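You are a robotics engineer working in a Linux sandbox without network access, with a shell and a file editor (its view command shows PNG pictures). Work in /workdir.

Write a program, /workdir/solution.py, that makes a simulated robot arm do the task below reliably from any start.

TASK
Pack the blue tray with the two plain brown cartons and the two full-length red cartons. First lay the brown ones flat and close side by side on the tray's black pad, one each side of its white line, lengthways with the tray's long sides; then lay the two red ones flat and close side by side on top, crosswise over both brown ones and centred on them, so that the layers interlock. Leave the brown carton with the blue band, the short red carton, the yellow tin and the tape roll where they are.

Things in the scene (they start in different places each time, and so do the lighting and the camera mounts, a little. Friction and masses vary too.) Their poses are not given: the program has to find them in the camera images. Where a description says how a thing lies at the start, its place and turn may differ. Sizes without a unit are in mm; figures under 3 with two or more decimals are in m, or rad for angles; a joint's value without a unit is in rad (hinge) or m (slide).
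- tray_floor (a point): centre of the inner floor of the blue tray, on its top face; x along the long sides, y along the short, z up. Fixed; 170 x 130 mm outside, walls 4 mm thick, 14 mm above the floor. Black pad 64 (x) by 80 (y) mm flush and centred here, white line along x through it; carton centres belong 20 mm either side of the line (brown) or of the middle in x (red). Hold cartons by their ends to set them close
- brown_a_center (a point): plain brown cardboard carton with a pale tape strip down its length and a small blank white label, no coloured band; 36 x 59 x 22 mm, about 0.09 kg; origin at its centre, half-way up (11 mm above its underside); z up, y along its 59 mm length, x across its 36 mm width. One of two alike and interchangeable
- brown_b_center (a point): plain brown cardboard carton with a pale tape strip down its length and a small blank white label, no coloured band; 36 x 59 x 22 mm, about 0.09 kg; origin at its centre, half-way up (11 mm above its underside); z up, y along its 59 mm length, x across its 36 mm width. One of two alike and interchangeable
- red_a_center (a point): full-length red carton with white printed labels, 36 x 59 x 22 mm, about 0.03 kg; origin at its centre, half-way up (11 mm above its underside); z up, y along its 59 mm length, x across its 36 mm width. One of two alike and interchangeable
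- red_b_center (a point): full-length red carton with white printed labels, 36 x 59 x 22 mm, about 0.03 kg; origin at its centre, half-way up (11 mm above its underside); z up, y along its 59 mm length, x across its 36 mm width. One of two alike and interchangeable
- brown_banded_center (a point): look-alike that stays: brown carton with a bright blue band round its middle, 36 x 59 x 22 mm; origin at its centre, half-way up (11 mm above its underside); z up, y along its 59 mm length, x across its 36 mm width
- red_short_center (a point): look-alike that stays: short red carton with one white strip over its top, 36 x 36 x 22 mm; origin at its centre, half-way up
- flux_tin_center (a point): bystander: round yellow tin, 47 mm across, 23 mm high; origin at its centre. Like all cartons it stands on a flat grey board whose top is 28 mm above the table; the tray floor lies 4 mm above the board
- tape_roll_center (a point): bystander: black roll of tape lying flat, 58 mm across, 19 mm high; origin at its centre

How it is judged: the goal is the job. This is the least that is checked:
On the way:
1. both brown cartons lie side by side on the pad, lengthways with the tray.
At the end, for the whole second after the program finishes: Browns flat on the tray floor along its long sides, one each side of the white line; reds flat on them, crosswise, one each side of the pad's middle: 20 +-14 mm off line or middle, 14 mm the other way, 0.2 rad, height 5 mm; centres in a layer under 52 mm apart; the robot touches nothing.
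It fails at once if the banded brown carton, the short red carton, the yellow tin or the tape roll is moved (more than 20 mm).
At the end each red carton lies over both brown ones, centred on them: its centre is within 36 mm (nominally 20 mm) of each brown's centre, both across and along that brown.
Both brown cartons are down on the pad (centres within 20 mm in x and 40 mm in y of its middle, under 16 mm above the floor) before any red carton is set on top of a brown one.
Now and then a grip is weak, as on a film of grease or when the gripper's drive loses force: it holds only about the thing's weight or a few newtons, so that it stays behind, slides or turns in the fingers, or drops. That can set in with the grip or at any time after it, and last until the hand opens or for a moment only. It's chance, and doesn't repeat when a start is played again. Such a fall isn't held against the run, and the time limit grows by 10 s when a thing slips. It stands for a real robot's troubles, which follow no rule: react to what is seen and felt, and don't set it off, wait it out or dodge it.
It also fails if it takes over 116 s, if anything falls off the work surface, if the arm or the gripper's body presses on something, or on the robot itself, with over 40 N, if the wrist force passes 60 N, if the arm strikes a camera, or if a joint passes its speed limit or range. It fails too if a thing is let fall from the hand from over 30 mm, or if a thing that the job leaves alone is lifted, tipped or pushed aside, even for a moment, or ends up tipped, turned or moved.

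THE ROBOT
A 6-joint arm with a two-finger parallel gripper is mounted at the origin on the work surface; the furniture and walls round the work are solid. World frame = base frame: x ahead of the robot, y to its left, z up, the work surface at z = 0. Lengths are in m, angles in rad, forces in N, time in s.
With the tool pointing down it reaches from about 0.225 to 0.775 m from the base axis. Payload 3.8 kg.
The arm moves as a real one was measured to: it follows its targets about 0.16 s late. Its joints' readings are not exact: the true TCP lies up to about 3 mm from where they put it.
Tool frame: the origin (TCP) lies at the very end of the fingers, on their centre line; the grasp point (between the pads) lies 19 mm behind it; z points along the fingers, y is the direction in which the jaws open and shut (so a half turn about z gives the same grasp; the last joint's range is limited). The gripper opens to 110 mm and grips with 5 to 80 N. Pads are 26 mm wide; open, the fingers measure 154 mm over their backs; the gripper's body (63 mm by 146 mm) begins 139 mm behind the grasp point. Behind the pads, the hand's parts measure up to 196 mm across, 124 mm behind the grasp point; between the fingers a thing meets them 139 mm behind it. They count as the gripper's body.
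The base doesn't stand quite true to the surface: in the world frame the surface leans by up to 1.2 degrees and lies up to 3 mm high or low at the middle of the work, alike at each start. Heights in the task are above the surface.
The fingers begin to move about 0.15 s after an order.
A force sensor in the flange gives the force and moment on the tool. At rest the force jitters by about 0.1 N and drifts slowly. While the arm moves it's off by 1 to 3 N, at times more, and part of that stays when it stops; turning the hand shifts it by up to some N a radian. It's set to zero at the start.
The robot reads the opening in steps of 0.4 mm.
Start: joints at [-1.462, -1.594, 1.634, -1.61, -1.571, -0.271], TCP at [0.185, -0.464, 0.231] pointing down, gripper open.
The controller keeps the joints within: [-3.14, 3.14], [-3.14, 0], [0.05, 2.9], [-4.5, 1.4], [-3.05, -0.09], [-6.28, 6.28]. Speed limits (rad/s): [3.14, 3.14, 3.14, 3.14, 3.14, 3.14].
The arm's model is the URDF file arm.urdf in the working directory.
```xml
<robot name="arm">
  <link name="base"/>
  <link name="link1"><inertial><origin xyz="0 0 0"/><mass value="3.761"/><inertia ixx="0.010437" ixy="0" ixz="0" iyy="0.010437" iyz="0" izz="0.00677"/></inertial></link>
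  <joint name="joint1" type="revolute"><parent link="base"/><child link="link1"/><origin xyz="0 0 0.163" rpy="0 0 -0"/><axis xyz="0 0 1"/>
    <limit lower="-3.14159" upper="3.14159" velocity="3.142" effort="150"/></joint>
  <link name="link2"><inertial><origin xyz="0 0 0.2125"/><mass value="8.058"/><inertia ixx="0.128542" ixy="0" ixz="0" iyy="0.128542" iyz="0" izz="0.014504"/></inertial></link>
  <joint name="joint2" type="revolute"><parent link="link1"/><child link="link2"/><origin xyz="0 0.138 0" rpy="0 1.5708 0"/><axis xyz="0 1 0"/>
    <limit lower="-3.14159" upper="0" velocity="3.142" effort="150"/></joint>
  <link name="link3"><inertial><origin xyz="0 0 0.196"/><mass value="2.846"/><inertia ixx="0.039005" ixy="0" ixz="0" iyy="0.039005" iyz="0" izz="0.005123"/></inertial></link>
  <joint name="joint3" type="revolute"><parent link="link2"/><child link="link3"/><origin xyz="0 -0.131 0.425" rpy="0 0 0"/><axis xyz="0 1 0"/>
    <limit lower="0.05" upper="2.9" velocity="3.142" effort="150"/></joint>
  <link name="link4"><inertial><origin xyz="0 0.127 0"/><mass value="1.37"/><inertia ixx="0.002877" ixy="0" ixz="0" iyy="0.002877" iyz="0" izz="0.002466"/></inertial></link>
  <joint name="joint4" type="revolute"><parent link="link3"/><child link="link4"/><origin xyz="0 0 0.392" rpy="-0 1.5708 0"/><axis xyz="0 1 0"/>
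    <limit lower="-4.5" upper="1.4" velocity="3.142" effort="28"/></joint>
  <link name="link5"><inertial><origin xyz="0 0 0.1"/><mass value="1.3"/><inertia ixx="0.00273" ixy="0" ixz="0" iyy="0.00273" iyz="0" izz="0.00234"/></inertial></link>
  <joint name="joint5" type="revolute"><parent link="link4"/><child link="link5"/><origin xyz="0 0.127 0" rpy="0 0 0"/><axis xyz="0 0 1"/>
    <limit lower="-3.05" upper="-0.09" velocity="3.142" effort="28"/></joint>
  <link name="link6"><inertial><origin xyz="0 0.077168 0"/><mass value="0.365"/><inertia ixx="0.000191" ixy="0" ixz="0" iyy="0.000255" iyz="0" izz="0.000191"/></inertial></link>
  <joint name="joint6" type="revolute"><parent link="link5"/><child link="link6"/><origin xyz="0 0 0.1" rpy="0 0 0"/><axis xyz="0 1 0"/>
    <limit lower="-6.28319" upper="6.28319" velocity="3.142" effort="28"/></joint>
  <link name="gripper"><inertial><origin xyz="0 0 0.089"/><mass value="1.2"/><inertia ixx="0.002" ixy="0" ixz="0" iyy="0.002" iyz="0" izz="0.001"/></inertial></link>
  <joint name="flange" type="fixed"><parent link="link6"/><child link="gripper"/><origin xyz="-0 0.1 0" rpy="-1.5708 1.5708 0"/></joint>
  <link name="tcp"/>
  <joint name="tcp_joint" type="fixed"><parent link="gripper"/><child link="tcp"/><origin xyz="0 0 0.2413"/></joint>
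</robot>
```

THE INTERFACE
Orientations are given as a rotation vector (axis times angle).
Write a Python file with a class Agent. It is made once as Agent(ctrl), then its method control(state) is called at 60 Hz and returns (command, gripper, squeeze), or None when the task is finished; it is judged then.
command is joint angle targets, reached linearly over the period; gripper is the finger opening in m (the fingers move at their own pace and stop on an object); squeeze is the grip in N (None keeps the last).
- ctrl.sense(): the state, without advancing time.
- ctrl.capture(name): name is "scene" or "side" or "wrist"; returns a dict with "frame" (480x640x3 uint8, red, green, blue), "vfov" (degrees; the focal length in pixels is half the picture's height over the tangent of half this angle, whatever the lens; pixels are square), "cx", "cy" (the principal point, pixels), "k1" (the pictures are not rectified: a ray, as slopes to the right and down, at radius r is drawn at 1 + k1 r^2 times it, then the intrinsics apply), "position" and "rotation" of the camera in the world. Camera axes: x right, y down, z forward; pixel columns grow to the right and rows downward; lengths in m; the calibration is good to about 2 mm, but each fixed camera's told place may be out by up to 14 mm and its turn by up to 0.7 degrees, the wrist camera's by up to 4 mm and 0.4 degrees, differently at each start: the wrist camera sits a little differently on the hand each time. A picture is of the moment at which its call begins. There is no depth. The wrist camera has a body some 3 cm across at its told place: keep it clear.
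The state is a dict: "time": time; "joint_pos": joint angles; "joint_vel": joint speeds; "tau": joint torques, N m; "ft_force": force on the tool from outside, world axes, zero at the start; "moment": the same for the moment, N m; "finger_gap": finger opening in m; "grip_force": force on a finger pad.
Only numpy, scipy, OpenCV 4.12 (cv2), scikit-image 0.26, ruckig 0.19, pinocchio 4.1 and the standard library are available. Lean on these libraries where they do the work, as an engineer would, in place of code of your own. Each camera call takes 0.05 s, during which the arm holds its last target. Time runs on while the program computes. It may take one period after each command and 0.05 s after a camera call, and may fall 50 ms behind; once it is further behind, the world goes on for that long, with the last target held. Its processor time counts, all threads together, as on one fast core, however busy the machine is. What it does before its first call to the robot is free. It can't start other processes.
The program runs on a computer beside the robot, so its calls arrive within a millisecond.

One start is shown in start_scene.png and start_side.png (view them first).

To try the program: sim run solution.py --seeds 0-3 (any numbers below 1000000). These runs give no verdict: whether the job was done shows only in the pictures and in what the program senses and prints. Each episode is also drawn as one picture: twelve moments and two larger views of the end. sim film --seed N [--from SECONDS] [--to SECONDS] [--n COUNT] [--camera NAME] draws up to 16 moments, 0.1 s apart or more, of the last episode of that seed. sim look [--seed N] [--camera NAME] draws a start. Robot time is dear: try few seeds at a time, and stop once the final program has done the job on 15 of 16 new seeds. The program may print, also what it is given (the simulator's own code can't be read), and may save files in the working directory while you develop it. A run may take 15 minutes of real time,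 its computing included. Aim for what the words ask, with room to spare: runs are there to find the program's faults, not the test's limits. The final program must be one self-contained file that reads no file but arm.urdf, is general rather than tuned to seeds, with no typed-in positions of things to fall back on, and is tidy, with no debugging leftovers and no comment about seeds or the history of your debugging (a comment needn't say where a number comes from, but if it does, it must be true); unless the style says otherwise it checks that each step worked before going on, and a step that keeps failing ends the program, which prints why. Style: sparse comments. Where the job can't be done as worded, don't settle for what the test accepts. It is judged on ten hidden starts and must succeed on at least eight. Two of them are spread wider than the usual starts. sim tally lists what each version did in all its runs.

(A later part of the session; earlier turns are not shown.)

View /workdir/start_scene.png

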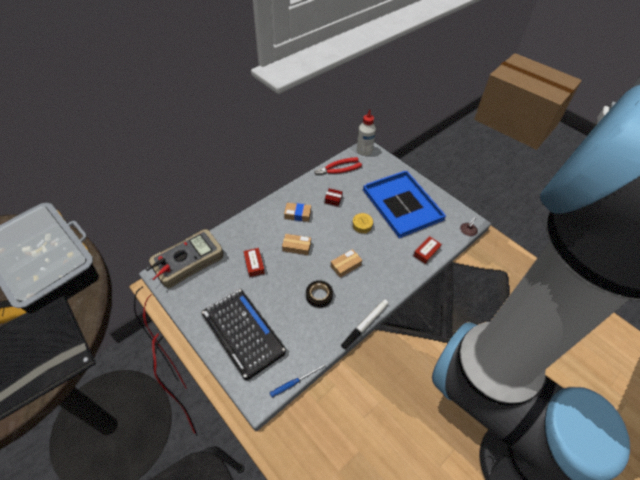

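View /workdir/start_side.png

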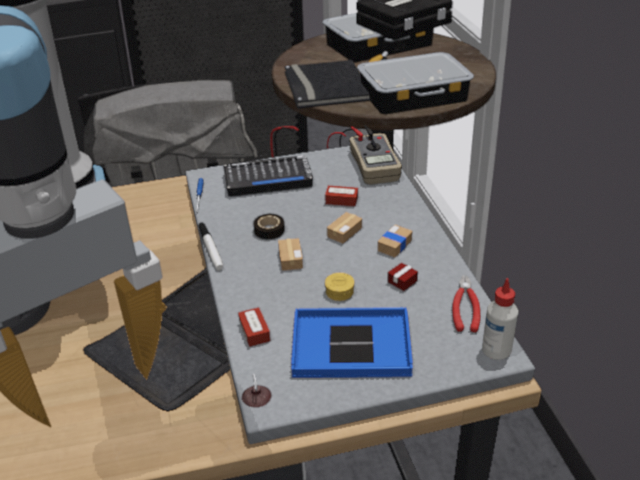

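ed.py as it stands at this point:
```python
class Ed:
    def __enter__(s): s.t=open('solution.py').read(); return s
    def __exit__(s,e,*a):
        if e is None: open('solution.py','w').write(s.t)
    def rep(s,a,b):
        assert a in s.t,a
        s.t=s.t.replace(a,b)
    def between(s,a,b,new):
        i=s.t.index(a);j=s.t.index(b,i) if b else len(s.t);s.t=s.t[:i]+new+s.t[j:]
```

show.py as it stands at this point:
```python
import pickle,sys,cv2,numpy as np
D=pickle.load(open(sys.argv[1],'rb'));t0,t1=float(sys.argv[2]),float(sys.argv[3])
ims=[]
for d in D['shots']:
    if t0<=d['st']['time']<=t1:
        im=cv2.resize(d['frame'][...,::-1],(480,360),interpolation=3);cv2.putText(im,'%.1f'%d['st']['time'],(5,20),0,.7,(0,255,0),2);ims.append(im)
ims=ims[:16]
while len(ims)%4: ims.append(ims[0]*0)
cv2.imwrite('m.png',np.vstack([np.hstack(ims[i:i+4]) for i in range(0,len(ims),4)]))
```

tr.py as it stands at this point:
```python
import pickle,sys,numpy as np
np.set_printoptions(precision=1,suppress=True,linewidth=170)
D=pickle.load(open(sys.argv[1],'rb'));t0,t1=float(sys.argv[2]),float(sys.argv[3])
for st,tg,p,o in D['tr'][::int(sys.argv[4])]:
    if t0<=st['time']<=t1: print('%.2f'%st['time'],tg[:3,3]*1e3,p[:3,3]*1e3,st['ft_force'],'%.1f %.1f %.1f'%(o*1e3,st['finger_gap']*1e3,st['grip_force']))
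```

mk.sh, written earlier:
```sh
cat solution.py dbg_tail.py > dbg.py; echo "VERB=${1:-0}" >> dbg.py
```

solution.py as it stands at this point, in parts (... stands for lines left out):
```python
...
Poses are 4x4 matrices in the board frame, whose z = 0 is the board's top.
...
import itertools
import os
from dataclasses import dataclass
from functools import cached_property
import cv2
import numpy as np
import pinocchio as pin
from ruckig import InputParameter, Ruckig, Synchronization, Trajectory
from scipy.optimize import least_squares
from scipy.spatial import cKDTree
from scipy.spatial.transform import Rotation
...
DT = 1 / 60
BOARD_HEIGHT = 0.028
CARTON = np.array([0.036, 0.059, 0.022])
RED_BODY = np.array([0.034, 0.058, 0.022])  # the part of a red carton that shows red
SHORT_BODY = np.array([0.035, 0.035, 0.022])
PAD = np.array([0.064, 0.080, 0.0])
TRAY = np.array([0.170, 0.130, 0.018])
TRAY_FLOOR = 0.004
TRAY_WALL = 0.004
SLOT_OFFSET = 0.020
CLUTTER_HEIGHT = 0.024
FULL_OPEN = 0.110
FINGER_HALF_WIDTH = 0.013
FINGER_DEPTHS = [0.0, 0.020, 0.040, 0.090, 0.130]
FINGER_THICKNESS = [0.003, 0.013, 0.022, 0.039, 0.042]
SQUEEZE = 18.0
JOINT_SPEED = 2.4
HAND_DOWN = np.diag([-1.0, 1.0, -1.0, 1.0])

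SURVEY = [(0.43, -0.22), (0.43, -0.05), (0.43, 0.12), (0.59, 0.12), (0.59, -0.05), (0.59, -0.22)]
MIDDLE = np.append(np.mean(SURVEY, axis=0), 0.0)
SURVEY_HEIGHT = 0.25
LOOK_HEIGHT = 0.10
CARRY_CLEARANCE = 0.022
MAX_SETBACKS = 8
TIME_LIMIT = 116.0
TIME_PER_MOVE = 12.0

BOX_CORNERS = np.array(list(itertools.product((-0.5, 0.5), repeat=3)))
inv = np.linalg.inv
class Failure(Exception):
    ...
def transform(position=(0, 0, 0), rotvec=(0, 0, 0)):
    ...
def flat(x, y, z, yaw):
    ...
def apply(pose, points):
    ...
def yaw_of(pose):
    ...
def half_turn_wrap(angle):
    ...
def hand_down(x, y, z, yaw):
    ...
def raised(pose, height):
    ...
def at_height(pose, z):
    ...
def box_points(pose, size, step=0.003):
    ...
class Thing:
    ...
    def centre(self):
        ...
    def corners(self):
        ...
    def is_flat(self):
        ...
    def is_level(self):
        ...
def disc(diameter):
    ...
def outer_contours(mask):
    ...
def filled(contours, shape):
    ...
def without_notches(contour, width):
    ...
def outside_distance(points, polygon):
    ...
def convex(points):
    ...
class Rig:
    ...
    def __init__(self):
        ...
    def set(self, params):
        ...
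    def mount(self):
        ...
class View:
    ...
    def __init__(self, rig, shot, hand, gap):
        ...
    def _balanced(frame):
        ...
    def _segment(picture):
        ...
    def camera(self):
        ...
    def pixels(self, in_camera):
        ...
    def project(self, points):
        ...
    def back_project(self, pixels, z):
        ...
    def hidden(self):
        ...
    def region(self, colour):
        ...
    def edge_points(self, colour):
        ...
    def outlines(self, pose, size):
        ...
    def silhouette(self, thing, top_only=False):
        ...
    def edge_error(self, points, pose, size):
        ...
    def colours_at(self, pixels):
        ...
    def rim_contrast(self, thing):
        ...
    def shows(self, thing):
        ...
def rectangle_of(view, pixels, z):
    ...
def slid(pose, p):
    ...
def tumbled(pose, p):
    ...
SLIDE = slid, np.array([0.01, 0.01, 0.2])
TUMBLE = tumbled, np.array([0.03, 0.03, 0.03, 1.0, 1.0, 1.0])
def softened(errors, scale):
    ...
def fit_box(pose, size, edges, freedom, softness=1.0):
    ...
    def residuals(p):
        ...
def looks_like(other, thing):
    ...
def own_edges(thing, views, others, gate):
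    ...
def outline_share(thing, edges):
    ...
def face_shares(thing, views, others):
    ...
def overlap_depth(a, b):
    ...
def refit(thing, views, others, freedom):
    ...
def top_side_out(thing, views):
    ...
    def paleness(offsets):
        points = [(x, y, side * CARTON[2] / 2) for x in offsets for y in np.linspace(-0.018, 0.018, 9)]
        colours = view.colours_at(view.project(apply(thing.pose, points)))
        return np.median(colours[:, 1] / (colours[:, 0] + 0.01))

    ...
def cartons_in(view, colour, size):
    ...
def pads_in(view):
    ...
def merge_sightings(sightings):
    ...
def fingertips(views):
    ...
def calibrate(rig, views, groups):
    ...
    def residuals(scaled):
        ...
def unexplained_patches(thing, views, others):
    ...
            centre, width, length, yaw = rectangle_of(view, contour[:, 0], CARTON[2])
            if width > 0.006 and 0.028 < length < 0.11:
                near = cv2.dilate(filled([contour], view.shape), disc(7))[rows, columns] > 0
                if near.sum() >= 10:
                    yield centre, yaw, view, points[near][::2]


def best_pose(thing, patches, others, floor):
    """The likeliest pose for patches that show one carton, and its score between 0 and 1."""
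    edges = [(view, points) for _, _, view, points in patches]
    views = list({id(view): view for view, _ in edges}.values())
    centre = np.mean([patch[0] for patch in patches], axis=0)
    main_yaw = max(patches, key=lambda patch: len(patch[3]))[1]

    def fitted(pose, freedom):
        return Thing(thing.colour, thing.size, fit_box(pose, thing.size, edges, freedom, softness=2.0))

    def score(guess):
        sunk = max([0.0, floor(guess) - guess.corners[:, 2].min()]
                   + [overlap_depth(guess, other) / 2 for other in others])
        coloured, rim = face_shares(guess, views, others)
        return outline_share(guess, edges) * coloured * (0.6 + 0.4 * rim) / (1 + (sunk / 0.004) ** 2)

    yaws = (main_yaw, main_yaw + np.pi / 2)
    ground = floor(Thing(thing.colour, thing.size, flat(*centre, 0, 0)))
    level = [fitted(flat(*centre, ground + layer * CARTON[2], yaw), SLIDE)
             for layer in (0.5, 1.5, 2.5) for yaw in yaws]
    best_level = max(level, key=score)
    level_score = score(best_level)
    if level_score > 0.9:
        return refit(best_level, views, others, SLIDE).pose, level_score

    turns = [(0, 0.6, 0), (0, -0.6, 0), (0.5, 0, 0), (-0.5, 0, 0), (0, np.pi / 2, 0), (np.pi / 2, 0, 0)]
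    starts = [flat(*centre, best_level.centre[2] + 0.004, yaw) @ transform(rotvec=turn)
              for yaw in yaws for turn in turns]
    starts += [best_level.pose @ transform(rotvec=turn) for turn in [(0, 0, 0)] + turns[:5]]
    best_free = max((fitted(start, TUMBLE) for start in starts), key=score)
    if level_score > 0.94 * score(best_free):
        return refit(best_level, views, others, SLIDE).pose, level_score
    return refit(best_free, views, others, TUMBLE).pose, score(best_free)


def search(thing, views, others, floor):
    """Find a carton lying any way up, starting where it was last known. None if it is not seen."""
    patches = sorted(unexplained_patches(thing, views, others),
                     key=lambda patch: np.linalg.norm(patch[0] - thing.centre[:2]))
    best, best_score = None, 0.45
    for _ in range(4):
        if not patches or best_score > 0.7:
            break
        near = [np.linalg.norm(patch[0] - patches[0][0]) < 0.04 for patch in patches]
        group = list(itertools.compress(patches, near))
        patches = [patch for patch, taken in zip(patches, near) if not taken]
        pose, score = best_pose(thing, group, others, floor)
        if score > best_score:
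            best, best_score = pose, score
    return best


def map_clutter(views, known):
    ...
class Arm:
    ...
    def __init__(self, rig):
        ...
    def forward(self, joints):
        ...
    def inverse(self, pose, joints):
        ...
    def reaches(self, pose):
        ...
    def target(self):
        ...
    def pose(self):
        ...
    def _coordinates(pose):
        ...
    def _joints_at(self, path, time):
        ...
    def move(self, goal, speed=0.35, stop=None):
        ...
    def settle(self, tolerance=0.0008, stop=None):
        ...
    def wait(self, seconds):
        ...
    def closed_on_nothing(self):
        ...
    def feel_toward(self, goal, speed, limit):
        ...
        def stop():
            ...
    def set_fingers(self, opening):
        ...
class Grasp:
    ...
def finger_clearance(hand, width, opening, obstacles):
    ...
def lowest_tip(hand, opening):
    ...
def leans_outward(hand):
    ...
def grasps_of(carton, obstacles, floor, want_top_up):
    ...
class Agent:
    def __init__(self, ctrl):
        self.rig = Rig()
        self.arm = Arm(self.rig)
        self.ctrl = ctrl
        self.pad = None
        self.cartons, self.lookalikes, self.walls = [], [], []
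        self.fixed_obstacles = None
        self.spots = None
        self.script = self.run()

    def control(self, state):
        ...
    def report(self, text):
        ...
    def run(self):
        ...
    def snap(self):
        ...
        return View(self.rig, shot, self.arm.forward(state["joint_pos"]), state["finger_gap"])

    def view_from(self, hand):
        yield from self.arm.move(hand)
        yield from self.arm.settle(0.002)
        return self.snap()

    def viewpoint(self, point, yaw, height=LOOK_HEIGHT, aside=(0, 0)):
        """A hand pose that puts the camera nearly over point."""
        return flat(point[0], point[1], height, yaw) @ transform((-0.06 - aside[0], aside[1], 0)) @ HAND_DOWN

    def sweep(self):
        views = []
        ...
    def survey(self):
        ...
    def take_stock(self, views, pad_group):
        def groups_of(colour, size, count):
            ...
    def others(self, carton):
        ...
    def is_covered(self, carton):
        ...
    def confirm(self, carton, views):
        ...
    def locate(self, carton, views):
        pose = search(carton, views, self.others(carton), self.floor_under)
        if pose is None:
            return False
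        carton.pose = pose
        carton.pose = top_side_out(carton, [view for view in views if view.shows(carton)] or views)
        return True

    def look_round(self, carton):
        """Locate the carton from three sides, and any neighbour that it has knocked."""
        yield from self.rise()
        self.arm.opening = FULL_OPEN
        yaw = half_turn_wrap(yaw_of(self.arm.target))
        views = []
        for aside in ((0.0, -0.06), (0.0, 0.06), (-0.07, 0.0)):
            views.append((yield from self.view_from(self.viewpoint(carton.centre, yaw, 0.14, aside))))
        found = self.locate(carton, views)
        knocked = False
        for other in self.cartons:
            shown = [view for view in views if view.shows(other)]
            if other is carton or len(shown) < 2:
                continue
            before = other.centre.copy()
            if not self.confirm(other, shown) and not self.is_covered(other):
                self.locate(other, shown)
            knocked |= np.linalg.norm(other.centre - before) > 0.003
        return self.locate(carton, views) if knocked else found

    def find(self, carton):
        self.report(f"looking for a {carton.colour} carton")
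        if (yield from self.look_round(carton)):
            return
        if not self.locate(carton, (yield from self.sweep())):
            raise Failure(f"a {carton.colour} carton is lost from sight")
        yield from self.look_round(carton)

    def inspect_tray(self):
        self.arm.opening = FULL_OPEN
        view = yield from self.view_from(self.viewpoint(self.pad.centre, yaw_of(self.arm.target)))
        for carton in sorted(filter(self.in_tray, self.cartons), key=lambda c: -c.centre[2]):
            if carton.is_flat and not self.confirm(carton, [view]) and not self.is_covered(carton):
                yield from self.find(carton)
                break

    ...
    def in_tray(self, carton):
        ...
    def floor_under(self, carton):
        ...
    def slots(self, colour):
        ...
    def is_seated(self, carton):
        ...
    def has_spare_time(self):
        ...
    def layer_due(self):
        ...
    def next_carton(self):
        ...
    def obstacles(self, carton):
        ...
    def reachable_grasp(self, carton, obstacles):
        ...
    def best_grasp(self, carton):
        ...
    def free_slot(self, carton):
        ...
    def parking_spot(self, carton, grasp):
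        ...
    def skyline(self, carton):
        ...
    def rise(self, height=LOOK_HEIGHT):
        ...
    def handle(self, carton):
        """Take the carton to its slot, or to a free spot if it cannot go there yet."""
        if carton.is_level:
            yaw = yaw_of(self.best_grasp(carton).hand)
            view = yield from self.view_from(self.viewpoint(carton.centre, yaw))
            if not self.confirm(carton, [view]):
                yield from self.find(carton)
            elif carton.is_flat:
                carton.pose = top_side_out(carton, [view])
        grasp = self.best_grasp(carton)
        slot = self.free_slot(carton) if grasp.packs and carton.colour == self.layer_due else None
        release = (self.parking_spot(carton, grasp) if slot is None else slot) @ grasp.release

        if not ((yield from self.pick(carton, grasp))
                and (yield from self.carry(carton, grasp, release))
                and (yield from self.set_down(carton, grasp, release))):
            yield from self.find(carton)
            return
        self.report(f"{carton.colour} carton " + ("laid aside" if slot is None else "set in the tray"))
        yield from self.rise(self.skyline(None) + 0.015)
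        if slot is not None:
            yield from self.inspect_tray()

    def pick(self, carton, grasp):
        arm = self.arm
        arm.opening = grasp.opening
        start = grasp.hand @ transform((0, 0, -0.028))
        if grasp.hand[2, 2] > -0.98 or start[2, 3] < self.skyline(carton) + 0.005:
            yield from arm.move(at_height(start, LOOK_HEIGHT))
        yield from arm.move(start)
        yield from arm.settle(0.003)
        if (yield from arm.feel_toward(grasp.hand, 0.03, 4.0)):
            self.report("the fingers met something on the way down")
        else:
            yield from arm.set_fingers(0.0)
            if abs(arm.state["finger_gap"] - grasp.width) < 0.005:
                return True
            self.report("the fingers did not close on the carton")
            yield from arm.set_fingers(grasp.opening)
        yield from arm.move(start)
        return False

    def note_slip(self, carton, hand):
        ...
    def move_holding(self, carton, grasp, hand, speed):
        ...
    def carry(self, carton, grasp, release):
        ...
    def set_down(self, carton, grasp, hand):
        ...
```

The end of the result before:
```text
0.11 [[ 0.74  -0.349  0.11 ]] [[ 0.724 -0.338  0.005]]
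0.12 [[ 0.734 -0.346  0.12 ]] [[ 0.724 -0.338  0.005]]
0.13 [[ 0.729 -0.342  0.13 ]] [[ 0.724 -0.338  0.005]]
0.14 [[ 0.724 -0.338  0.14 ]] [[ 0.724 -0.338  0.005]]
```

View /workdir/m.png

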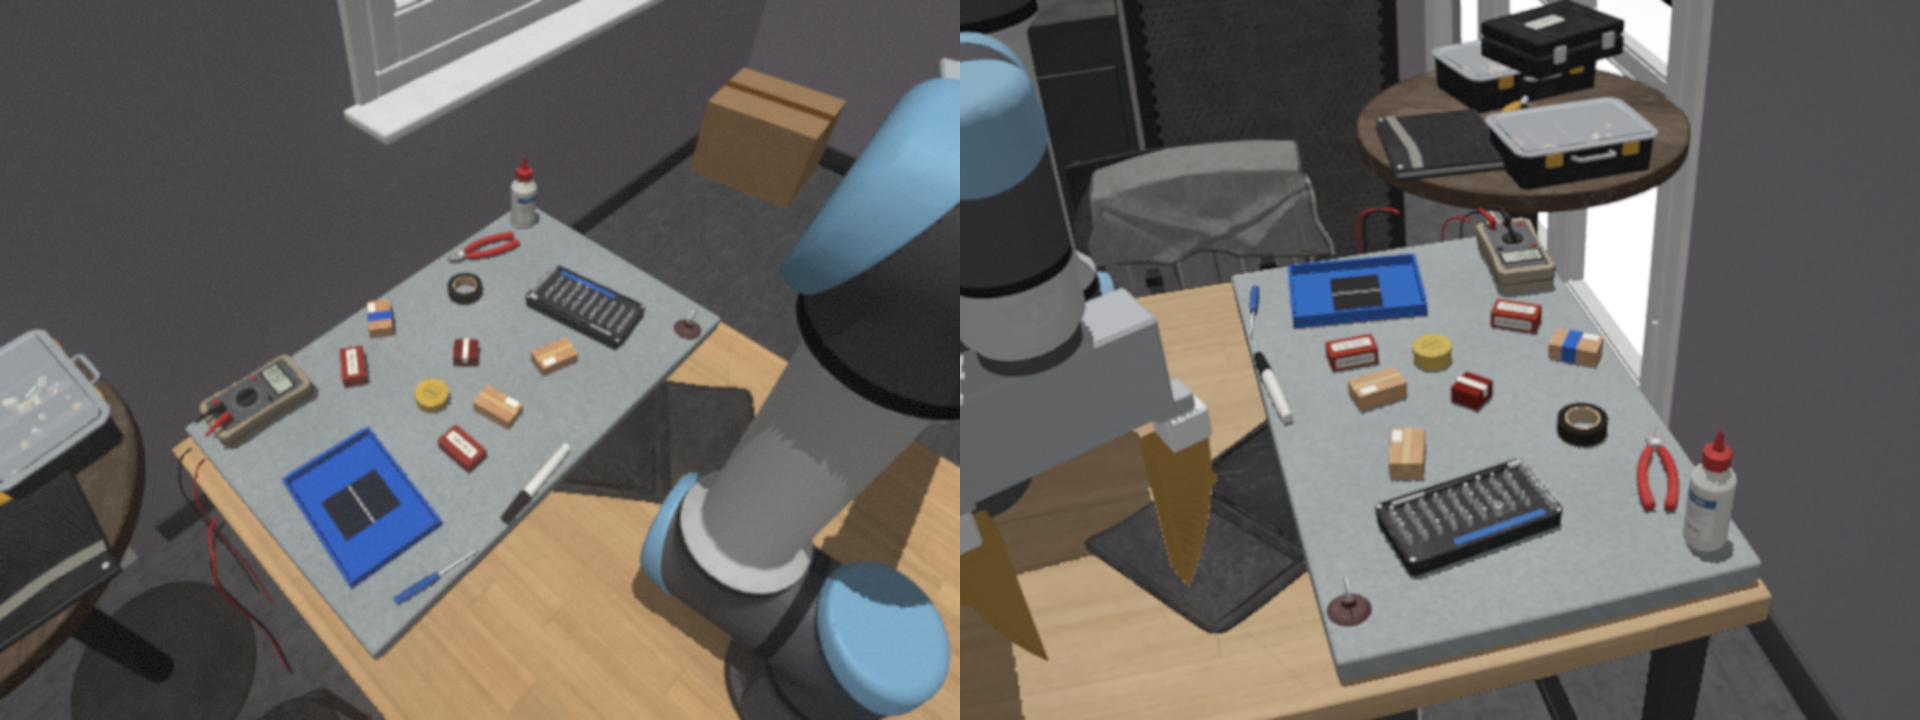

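```bash
cd /workdir; python3 - <<'E'
import pickle,numpy as np
from scipy.spatial.transform import Rotation as R
from scipy.optimize import least_squares
L=pickle.load(open('fixed.pkl','rb'))
def bp(d,uv,z):
    f=240/np.tan(np.radians(d['vfov']/2));x=(np.array(uv)/1.5-[d['cx'],d['cy']])/f;y=x.copy()
    for _ in range(10): y=x/(1+d['k1']*y@y)
    v=R.from_rotvec(d['rotation']).apply([*y,1]);return d['position']+v*(z-d['position'][2])/v[2]
P=[(0,u) for u in[(100,368),(130,420),(138,470),(120,540),(60,620),(10,665)]]+[(1,(u-960,v)) for u,v in[(1357,130),(1690,130),(1400,172),(1520,193),(1640,175),(1400,88),(1650,88)]]
r=least_squares(lambda p:[np.linalg.norm(bp(L[c],u,p[2])[:2]-p[:2])-p[3] for c,u in P],[.7,.6,.2,.2]);print(r.x,r.fun.round(3))
for z in(.1,.2,.3,.4): print('sill',z,bp(L[0],(385,138),z),bp(L[0],(655,2),z))
E
python3 - <<'E'
from ed import Ed
with Ed() as e:
    e.rep('''np.median(colours[:, 1] / (colours[:, 0] + 0.01))''','''np.median(colours[:, 1:].sum(axis=1) / (colours[:, 0] + 0.01))''')
    e.rep('+ 0.035\n','+ 0.03\n')
    e.rep('''            elif carton.is_flat:
''','''            elif carton.is_flat and carton in self.tumbled:
''')
    e.rep('''        carton.pose = top_side_out(carton, [view for view in views if view.shows(carton)] or views)
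''','''        carton.pose = top_side_out(carton, [view for view in views if view.shows(carton)] or views)
        self.tumbled.add(carton)
''')
    e.rep('        self.fixed_obstacles = None\n','        self.tumbled = set()\n        self.fixed_obstacles = None\n')
    e.rep('def best_pose(thing, patches, others, floor):','def best_pose(thing, patches, views, others, floor):')
    e.rep('    views = list({id(view): view for view, _ in edges}.values())\n','')
    e.rep('''        sunk = max([0.0, floor(guess) - guess.corners[:, 2].min()]
''','''        lowest = guess.corners[:, 2].min() - floor(guess)
        misfit = max([0.0, -lowest, lowest - 2 * CARTON[2]]
''')
    e.rep('''                   + [overlap_depth''','''                     + [overlap_depth''')
    e.rep('(sunk / 0.004)','(misfit / 0.004)')
    e.rep('''        pose, score = best_pose(thing, group, others, floor)
''','''        seen_in = [view for view in views if any(view is patch[2] for patch in group)]
        if len(seen_in) < 2:
            continue
        pose, score = best_pose(thing, group, seen_in, others, floor)
''')
    e.rep('''    for _ in range(4):
        if not patches or best_score > 0.7:
            break
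''','''    while patches and best_score < 0.65:
''')
    e.rep('LOOK_HEIGHT = 0.10','LOOK_HEIGHT = 0.15')
    e.rep('''def viewpoint(self, point, yaw, height=LOOK_HEIGHT, aside=(0, 0)):''','''def viewpoint(self, point, yaw, aside=(0, 0)):''')
    e.rep('flat(point[0], point[1], height, yaw) @ transform((-0.06 - aside[0], aside[1], 0))','flat(point[0], point[1], LOOK_HEIGHT, yaw) @ transform((aside[0] - 0.06, aside[1], 0))')
    e.rep('((0.0, -0.06), (0.0, 0.06), (-0.07, 0.0))','((-0.01, -0.06), (-0.01, 0.06), (0.06, 0.0))')
    e.rep('yaw, 0.14, aside','yaw, aside')
    e.rep('''    def inspect_tray(self):
        self.arm.opening = FULL_OPEN
''','''    def inspect_tray(self):
''')
    e.rep('yield from arm.move(at_height(start, LOOK_HEIGHT))','yield from arm.move(at_height(start, max(start[2, 3], self.skyline(carton)) + 0.03))')
E
sh mk.sh; cat dbg.py inj_tail.py > inj.py; echo "PLAN={1:(.005,.0,.2)}" >> inj.py; sim run inj.py --seeds 6;  cat dbg.py inj_tail.py > inj.py; echo "PLAN={3:(.0,.02,.3)}" >> inj.py; sim run inj.py --seeds 8
```

```text
[0.85819201 0.60249093 0.0460211  0.26023546] [ 0.006 -0.005 -0.002  0.    -0.006 -0.007  0.012  0.006  0.002 -0.004
  0.004  0.001 -0.009]
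sill 0.1 [ 0.99179914 -0.26976035  0.1       ] [ 0.96912259 -1.09508145  0.1       ]
sill 0.2 [ 0.86820046 -0.18113881  0.2       ] [ 0.84880726 -0.88696123  0.2       ]
sill 0.3 [ 0.74460178 -0.09251727  0.3       ] [ 0.72849193 -0.678841    0.3       ]
sill 0.4 [ 0.6210031  -0.00389573  0.4       ] [ 0.6081766  -0.47072078  0.4       ]
seed 6: ran (107.37 s, 1.9 s of it while the program computed)
  peaks (forces smoothed over 0.04 s; joint_speed as a share of its limit): {'wrist_N': 9.86, 'joint_speed': 0.56}
  printed:
    rig [ -1.2462  -0.8533   4.7767   2.5417   2.5795   0.6566  -0.5576 -10.4489  14.0799] pad [0.4915 0.121  0.004 ] -0.17 lookalikes 2
     22.1 s  brown carton set in the tray
       INJECT 31.5 (0.005, 0.0, 0.2)
     31.9 s  the brown carton slipped out of the hand
     31.9 s  looking for a brown carton
       found [0.4965 0.1653 0.0222] up [-0.46 -0.01 -0.89]
       pick [0.4965 0.1653 0.0222] open 0.071 tipz 0.0202 clear 0.0055 packs False gap 0.056979999999999996
     48.2 s  brown carton laid aside
       pick [0.6267 0.0465 0.011 ] open 0.071 tipz 0.0128 clear 0.0145 packs False gap 0.056979999999999996
     59.9 s  brown carton laid aside
       pick [0.6285 0.0432 0.018 ] open 0.071 tipz 0.0194 clear 0.0188 packs False gap 0.056979999999999996
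     72.9 s  brown carton laid aside
     83.5 s  brown carton set in the tray
     93.7 s  red carton set in the tray
    104.7 s  red carton set in the tray
    105.9 s  all four cartons are seen in place
       end brown [  0.9 -20.8  11. ] 1.565;   end brown [ 1.2 18.9 11. ] -1.567;   end red [-19.8  -1.3  33. ] 0.002;   end red [20.9 -1.5 33. ] 0.002;
     data/r2302965798.pkl
seed 6 drawn, picture: /workdir/pics/film_16_6.png
1 run
seed 8: ran (105.1 s, 2.02 s of it while the program computed)
  peaks (forces smoothed over 0.04 s; joint_speed as a share of its limit): {'wrist_N': 9.02, 'joint_speed': 0.65}
  printed:
    rig [ 1.8326 -1.3261  2.3431  0.3132 -2.6061 -5.5418 -0.2301 -9.9118 14.4484] pad [ 0.5527 -0.2833  0.004 ] -0.4 lookalikes 2
     21.6 s  brown carton set in the tray
     31.8 s  brown carton set in the tray
     42.6 s  red carton set in the tray
       INJECT 51.2 (0.0, 0.02, 0.3)
     51.6 s  the red carton slipped out of the hand
     51.6 s  looking for a red carton
       found [ 0.6232 -0.2793  0.015 ] up [-0.  0. -1.]
       pick [ 0.623  -0.2795  0.015 ] open 0.071 tipz 0.02 clear 0.002 packs False gap 0.058519999999999996
     65.6 s  red carton laid aside
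       pick [ 0.568  -0.1399  0.011 ] open 0.071 tipz 0.0128 clear 0.0173 packs False gap 0.056595
     78.3 s  red carton laid aside
       pick [ 0.5519 -0.1006  0.018 ] open 0.071 tipz 0.0194 clear 0.02 packs False gap 0.056595
     91.7 s  red carton laid aside
    102.5 s  red carton set in the tray
    103.6 s  all four cartons are seen in place
       end brown [  0.5 -19.8  11. ] 1.564;   end brown [ 0.4 18.8 11. ] -1.569;   end red [-19.6  -0.7  33. ] 0.049;   end red [20.6 -1.1 33. ] 0.007;
     data/r2394973882.pkl
seed 8 drawn, picture: /workdir/pics/film_17_8.png
1 run
```

View /workdir/pics/film_17_8.png

```bash
cd /workdir; python3 show.py data/r2302965798.pkl 30 110; python3 tr.py data/r2302965798.pkl 21 60 20
```

View /workdir/m.png

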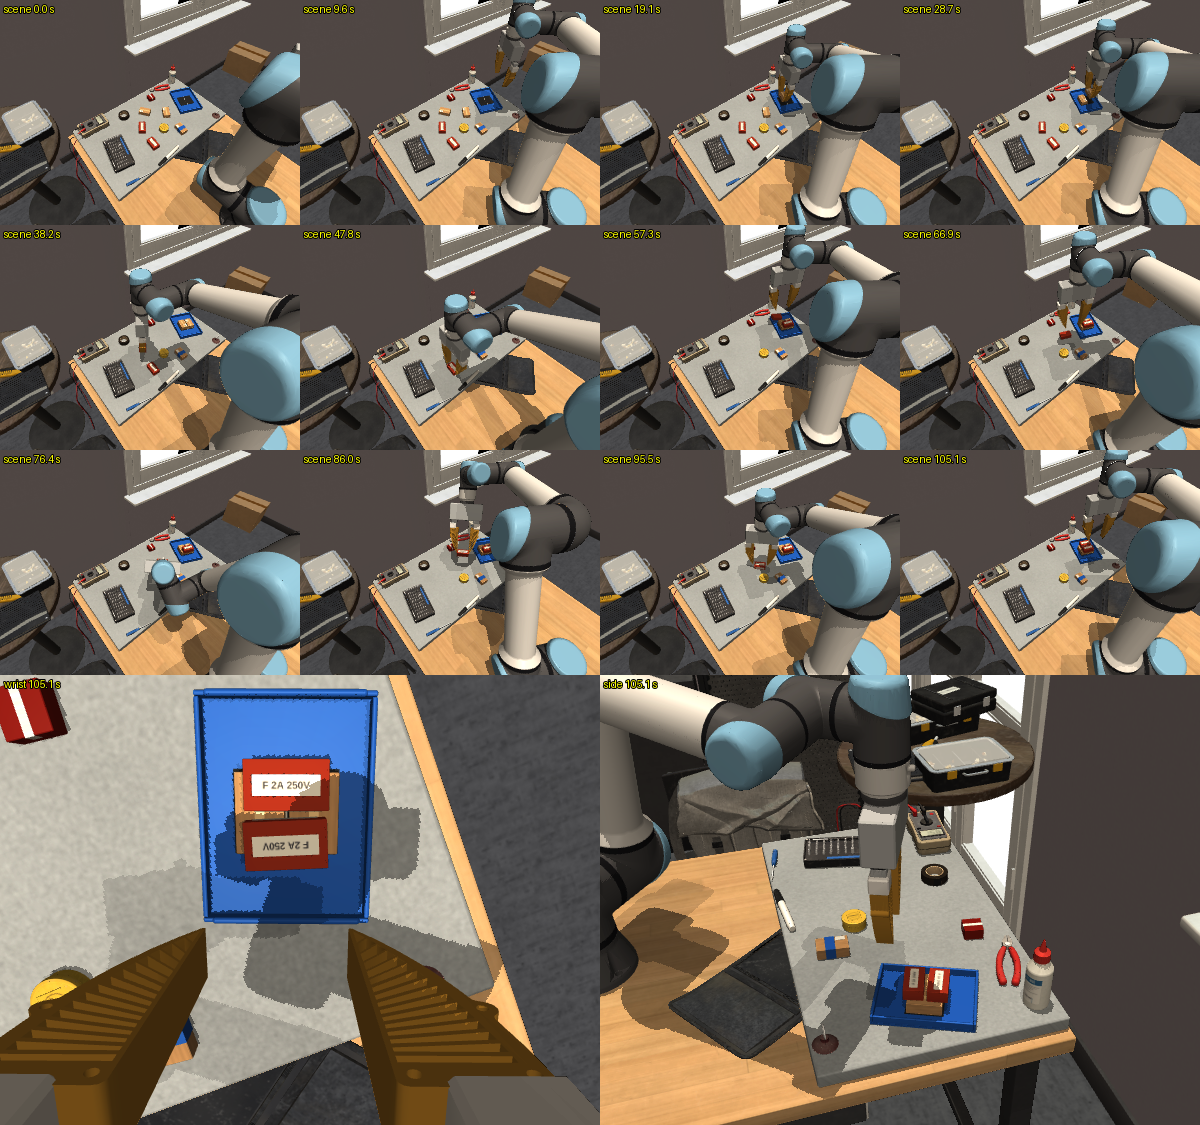

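```text
21.12 [488.1 101.3  10. ] [488.2 101.3   9.6] [-10.3  -7.5  11.2] 0.0 57.4 18.0
21.45 [488.1 101.3  10. ] [488.1 101.3  10. ] [-5.9 -7.3  0.3] 71.0 62.0 0.0
21.78 [488.1 101.3  15.4] [488.  101.3  10.1] [-5.8 -7.2  0. ] 71.0 70.8 0.0
22.12 [488.1 101.3  38. ] [488.4 101.3  32.1] [-6.2 -7.2  0.6] 71.0 70.8 0.0
22.45 [487.9  99.8  44.9] [488.2 101.2  40.4] [-6.2 -7.  -0.4] 71.0 70.8 0.0
22.78 [483.1  71.5 123.4] [486.   87.7  78.2] [-5.3 -6.3 -0.1] 71.0 70.8 0.0
23.12 [481.4  61.9 150. ] [482.4  63.9 144.4] [-6.3 -7.   0.8] 71.0 70.8 0.0
23.50 [483.2  62.6 150. ] [481.5  61.9 149.9] [-6.7 -7.1 -0. ] 71.0 70.8 0.0
23.83 [507.8  72.7 150. ] [493.3  66.7 150.1] [-7.1 -5.9 -0.1] 71.0 70.8 0.0
24.17 [539.4  85.7 150. ] [523.3  79.  150.1] [-7.5 -4.1  0.4] 71.0 70.8 0.0
24.50 [571.1  98.8 150. ] [555.   92.  150.1] [-6.1 -1.6 -0.2] 71.0 70.8 0.0
24.83 [602.7 111.8 150. ] [586.6 105.1 150.1] [-4.4 -0.1 -0.1] 71.0 70.8 0.0
25.17 [631.7 123.7 150. ] [618.1 118.1 150.1] [-0.9  1.7  0. ] 71.0 70.8 0.0
25.50 [637.4 126.1 150. ] [636.1 125.5 149.9] [-0.4 -0.2  0.1] 71.0 70.8 0.0
25.88 [638.  124.2 146.1] [637.4 126.  149.9] [-0.3 -0.1  0.2] 71.0 70.8 0.0
26.22 [651.7  85.5  65.2] [644.5 108.1 112.5] [0.3 0.8 2. ] 71.0 70.8 0.0
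26.55 [657.1  70.1  33. ] [655.7  73.6  40.1] [-0.5 -0.9 -1. ] 71.0 70.8 0.0
26.88 [657.1  70.1  29.1] [657.1  70.2  32.7] [0.1 0.1 0.7] 71.0 70.8 0.0
27.22 [657.1  70.1  19.1] [657.1  70.1  24.2] [-0.2 -0.2  0.6] 71.0 70.8 0.0
27.55 [657.1  70.1   9.1] [657.1  70.1  14.2] [-0.3  0.5  0.4] 71.0 70.8 0.0
27.88 [657.1  70.1   5. ] [657.   70.1   5.7] [-0.5 -0.1  0. ] 71.0 70.8 0.0
28.22 [657.1  70.1   5. ] [657.1  70.1   5. ] [-0.4 -0.2  0.3] 0.0 57.4 18.0
28.55 [657.1  70.1  29.1] [656.8  70.2   9.8] [-0.5 -0.1 -2.2] 0.0 57.4 18.0
28.88 [657.1  70.1  53. ] [657.4  70.1  47.7] [-0.5 -0.1 -0.2] 0.0 57.4 18.0
29.22 [653.6  71.2  53. ] [656.8  70.2  52.8] [ 0.4 -0.3 -1.1] 0.0 57.4 18.0
29.55 [627.4  79.4  53. ] [641.9  74.8  52.9] [ 0.1  0.4 -0.7] 0.0 57.4 18.0
29.88 [597.1  88.8  53. ] [612.5  84.1  53. ] [-3.8  1.3 -0.7] 0.0 57.4 18.0
30.22 [566.8  98.3  53. ] [582.2  93.5  53. ] [-6.  -1.1 -0.5] 0.0 57.4 18.0
30.55 [536.5 107.7  53. ] [551.9 102.9  53. ] [-6.4 -4.5  0.3] 0.0 57.4 18.0
30.88 [506.8 117.   53. ] [521.6 112.3  53. ] [-6.1 -7.1 -0.8] 0.0 57.4 18.0
31.22 [496.5 120.2  53. ] [499.2 119.3  53. ] [-5.6 -7.5 -0.5] 0.0 57.4 18.0
31.55 [496.5 120.2  53. ] [496.5 120.2  53. ] [-5.6 -7.6 -1. ] 66.0 57.4 18.0
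31.88 [496.5 120.2  53.1] [496.5 120.2  53. ] [-5.4 -7.7 -0.1] 66.0 65.8 0.0
32.22 [496.5 120.2 105.9] [496.2 120.2  68.7] [-6.  -7.7 -1.7] 66.0 65.8 0.0
32.55 [496.5 120.2 150. ] [497.2 120.2 138.3] [-5.6 -7.8  1.6] 66.0 65.8 0.0
32.88 [493.2 123.7 150. ] [495.8 120.9 149.8] [-5.3 -7.2 -0.3] 110.0 103.6 0.0
33.22 [482.9 135.  150. ] [488.2 129.2 150. ] [-6.5 -6.9  1. ] 110.0 110.1 0.0
33.55 [472.4 146.6 150. ] [477.8 140.7 150. ] [-6.8 -3.3  0.1] 110.0 110.1 0.0
33.88 [461.8 158.1 150. ] [467.2 152.3 150. ] [-5.1 -2.3  0.4] 110.0 110.1 0.0
34.22 [451.3 169.7 150. ] [456.7 163.8 150. ] [-4.  -1.  -0.1] 110.0 110.1 0.0
34.55 [440.7 181.2 150. ] [446.1 175.4 150. ] [-0.8  1.2 -0.6] 110.0 110.1 0.0
34.88 [434.4 188.2 150. ] [436.7 185.7 150. ] [ 1.   0.4 -0. ] 110.0 110.1 0.0
35.22 [434.3 188.3 150. ] [434.4 188.2 150. ] [ 1.2 -0.6  0.1] 110.0 110.1 0.0
35.60 [469.5 189.4 150. ] [441.3 188.5 150.1] [-0.1 -0.6 -0.3] 110.0 110.1 0.0
35.93 [550.6 191.9 150. ] [517.6 190.9 150.7] [ 1.9 -2.  -0.6] 110.0 110.1 0.0
36.27 [554.3 192.  150. ] [553.1 191.9 149.9] [ 1.  -1.1 -0.4] 110.0 110.1 0.0
36.65 [527.6 158.8 150. ] [548.7 185.  149.9] [ 3.1  0.6 -0.4] 110.0 110.1 0.0
36.98 [496.5 120.2 150. ] [504.8 129.9 150.4] [-0.1 -1.9 -0.1] 110.0 110.1 0.0
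38.06 [496.5 120.3 149.7] [496.5 120.2 150. ] [ 1.3 -0.9 -0.5] 71.0 110.1 0.0
38.39 [496.4 124.8 141.3] [496.5 121.9 146.7] [ 0.6 -1.2  0.7] 71.0 71.2 0.0
38.73 [496.3 131.7 128.5] [496.4 128.2 135. ] [-1.2 -0.1  0.6] 71.0 70.8 0.0
39.06 [496.1 138.5 115.8] [496.3 135.  122.2] [-4.   1.   0.2] 71.0 70.8 0.0
39.39 [496.  145.4 103. ] [496.  141.9 109.4] [-6.2 -0.7 -0.1] 71.0 70.8 0.0
39.73 [495.9 152.3  90.2] [495.8 148.8  96.6] [-6.4 -4.  -1.3] 71.0 70.8 0.0
40.06 [495.8 158.3  79.1] [495.7 155.5  84. ] [-5.9 -6.1 -0. ] 71.0 70.8 0.0
40.39 [495.8 159.1  75.8] [495.8 158.9  77.7] [-5.9 -6.8 -0.9] 71.0 70.8 0.0
40.73 [495.8 159.1  47.5] [495.9 159.1  58.1] [-6.  -7.2 -0.9] 71.0 70.8 0.0
41.06 [495.8 159.7  45.1] [495.7 159.2  47.6] [-5.6 -7.  -0.6] 71.0 70.8 0.0
41.39 [496.1 162.1  35.1] [496.  160.9  40.1] [-5.5 -7.  -0.1] 71.0 70.8 0.0
41.73 [496.4 164.6  25.1] [496.3 163.3  30.2] [-5.1 -6.4 -0.3] 71.0 70.8 0.0
42.06 [496.5 165.8  20.2] [496.4 165.5  21.2] [-5.6 -6.8 -0.8] 71.0 70.8 0.0
42.39 [496.5 165.8  20.2] [496.5 165.8  20.3] [-5.7 -6.5 -0.4] 0.0 62.0 0.0
42.73 [496.5 165.8  36.9] [496.3 165.7  22.1] [-5.1 -6.6 -2.7] 0.0 57.0 18.0
43.06 [496.5 165.8  81. ] [496.7 165.8  61.3] [-5.8 -6.5 -1.2] 0.0 57.0 18.0
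43.39 [496.7 165.7  82.3] [496.6 165.7  81.7] [-5.  -7.  -1.5] 0.0 57.0 18.0
43.73 [530.7 133.9  82.3] [506.9 155.8  82.2] [-7.4 -5.3 -0.8] 0.0 57.0 18.0
44.06 [593.6  75.3  82.3] [561.6 104.8  82.1] [-5.1 -7.3 -0.6] 0.0 57.0 18.0
44.39 [626.3  44.8  82.3] [616.   54.4  82. ] [-4.2 -7.2 -0.1] 0.0 57.0 18.0
44.73 [626.4  44.8  80.7] [626.1  45.   82.2] [-5.5 -7.8  0.6] 0.0 57.0 18.0
45.06 [626.4  44.8  54.8] [626.4  44.8  68. ] [-5.3 -7.9  0.2] 0.0 57.0 18.0
45.39 [626.4  44.8  33.1] [626.3  44.8  41.8] [-5.3 -8.2 -0.5] 0.0 57.0 18.0
45.73 [626.4  44.8  33. ] [626.3  44.8  33.1] [-4.9 -7.6  0.7] 0.0 57.0 18.0
46.06 [626.4  44.8  23.7] [626.4  44.8  28.6] [-5.5 -7.2  0.6] 0.0 57.0 18.0
46.39 [626.4  44.8  13.8] [626.3  44.8  18.7] [-5.1 -7.8  0.3] 0.0 57.0 18.0
46.73 [626.4  44.8  13. ] [626.3  44.8  13.1] [-5.4 -7.7  0.4] 0.0 57.0 18.0
47.06 [626.4  44.8   9.1] [626.3  44.8  11. ] [-5.4 -8.3  0.2] 0.0 57.0 18.0
47.39 [626.4  44.8   9.3] [626.5  44.8   9.3] [-5.5 -7.9  2.5] 0.0 57.0 18.0
47.73 [626.4  44.8   9.3] [626.4  44.8   9.4] [-5.1 -8.1  1.1] 71.0 70.5 0.0
48.06 [626.4  49.8  29.9] [626.2  46.   14. ] [-5.2 -8.   0.2] 71.0 70.8 0.0
48.39 [626.4  51.5  40.3] [626.5  51.2  35.7] [-5.  -7.1  1.3] 71.0 70.8 0.0
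48.73 [626.4  38.9  61.6] [626.2  50.   43.3] [-5.7 -6.5 -0. ] 71.0 70.8 0.0
49.06 [626.4 -10.  142.1] [626.9  12.3 105. ] [-5.7 -7.   1.2] 71.0 70.8 0.0
49.39 [626.4 -14.8 150. ] [626.6 -14.1 148.4] [-5.1 -7.5  0. ] 71.0 70.8 0.0
49.77 [626.4 -12.1 144.9] [626.4 -14.3 149.3] [-5.8 -7.1  0.2] 71.0 70.8 0.0
50.11 [626.5   0.7 120.3] [626.3  -5.8 132.8] [-5.2 -6.7 -0.4] 71.0 70.8 0.0
50.44 [626.6  14.3  94.3] [626.2   7.6 107. ] [-5.1 -6.8 -0.1] 71.0 70.8 0.0
50.77 [626.7  27.5  69.1] [626.3  21.2  81.1] [-5.2 -6.1 -1.3] 71.0 70.8 0.0
51.11 [626.7  30.9  62.3] [626.5  30.   63.7] [-5.5 -5.  -2.1] 71.0 70.8 0.0
51.44 [626.7  30.9  33.2] [626.8  30.8  48.3] [-5.7 -5.  -1. ] 71.0 70.8 0.0
51.77 [626.7  32.3  31.2] [626.7  30.9  32.9] [-5.1 -5.1 -1.1] 71.0 70.8 0.0
52.11 [626.7  42.3  21.2] [626.7  37.2  26.2] [-4.9 -4.9 -1.4] 71.0 70.8 0.0
52.44 [626.7  50.7  12.8] [626.7  47.1  16.3] [-5.2 -5.3 -1.6] 71.0 70.8 0.0
52.77 [626.7  50.7  12.8] [626.7  50.6  12.8] [-5.3 -5.  -1.8] 0.0 70.8 0.0
53.11 [626.7  50.7  14.4] [626.7  50.7  12.8] [-5.5 -4.7 -1.9] 0.0 57.0 18.0
53.44 [626.7  50.7  59.4] [626.7  50.7  34.8] [-5.6 -4.8 -2.7] 0.0 57.0 18.0
53.77 [626.7  50.7  86. ] [627.   50.6  79.2] [-5.9 -5.6 -1.2] 0.0 57.0 18.0
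54.11 [626.7  50.6  85.9] [626.7  50.6  85.8] [-4.8 -4.8 -2.6] 0.0 57.0 18.0
54.44 [626.8  49.8  85.2] [626.7  50.1  84.6] [-5.3 -5.8 -2.4] 0.0 57.0 18.0
54.77 [627.   48.8  84.3] [626.1  49.7  83.5] [-6.4 -5.2 -1.5] 0.0 57.0 18.0
55.11 [627.1  47.8  83.4] [626.6  48.5  83. ] [-6.6 -3.6 -1.2] 0.0 57.0 18.0
55.44 [627.2  46.8  82.5] [627.3  47.5  82.6] [-6.8 -2.1 -0.3] 0.0 57.0 18.0
55.77 [627.4  45.8  81.6] [627.9  46.5  81.9] [-6.   0.1  0.7] 0.0 57.0 18.0
56.11 [627.5  44.8  80.7] [627.7  45.5  80.7] [-4.6  0.3  1.6] 0.0 57.0 18.0
56.44 [627.6  44.   80.1] [627.1  44.3  79.5] [-2.8  0.9  2.3] 0.0 57.0 18.0
56.77 [627.6  44.   80. ] [627.6  43.8  79.8] [-2.   0.8  2. ] 0.0 57.0 18.0
57.11 [627.6  44.   59.2] [627.7  44.   71.8] [-2.5  0.2  2.6] 0.0 57.0 18.0
57.44 [627.6  44.   37.8] [627.7  44.   46.2] [-3.1  0.8  1.7] 0.0 57.0 18.0
57.77 [627.6  44.   37.3] [627.6  44.   37.9] [-2.3  0.8  2.5] 0.0 57.0 18.0
58.11 [627.6  44.   27.4] [627.7  44.   32.3] [-2.3  0.9  2.5] 0.0 57.0 18.0
58.44 [627.6  44.   17.9] [627.6  44.   22.5] [-2.3  0.8  2.7] 0.0 57.0 18.0
58.77 [627.6  44.   17. ] [627.6  44.   17.8] [-2.9  0.9  2.3] 0.0 57.0 18.0
59.11 [627.6  44.   16.6] [627.6  44.   16.6] [-2.4  0.6  4.9] 0.0 57.0 18.0
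59.44 [627.6  44.   16.6] [627.7  44.   16.7] [-2.1  0.5  2.9] 71.0 69.7 0.0
59.77 [638.1  33.6  31.4] [629.4  42.2  19.4] [-2.8  1.5  1.5] 71.0 70.8 0.0
```

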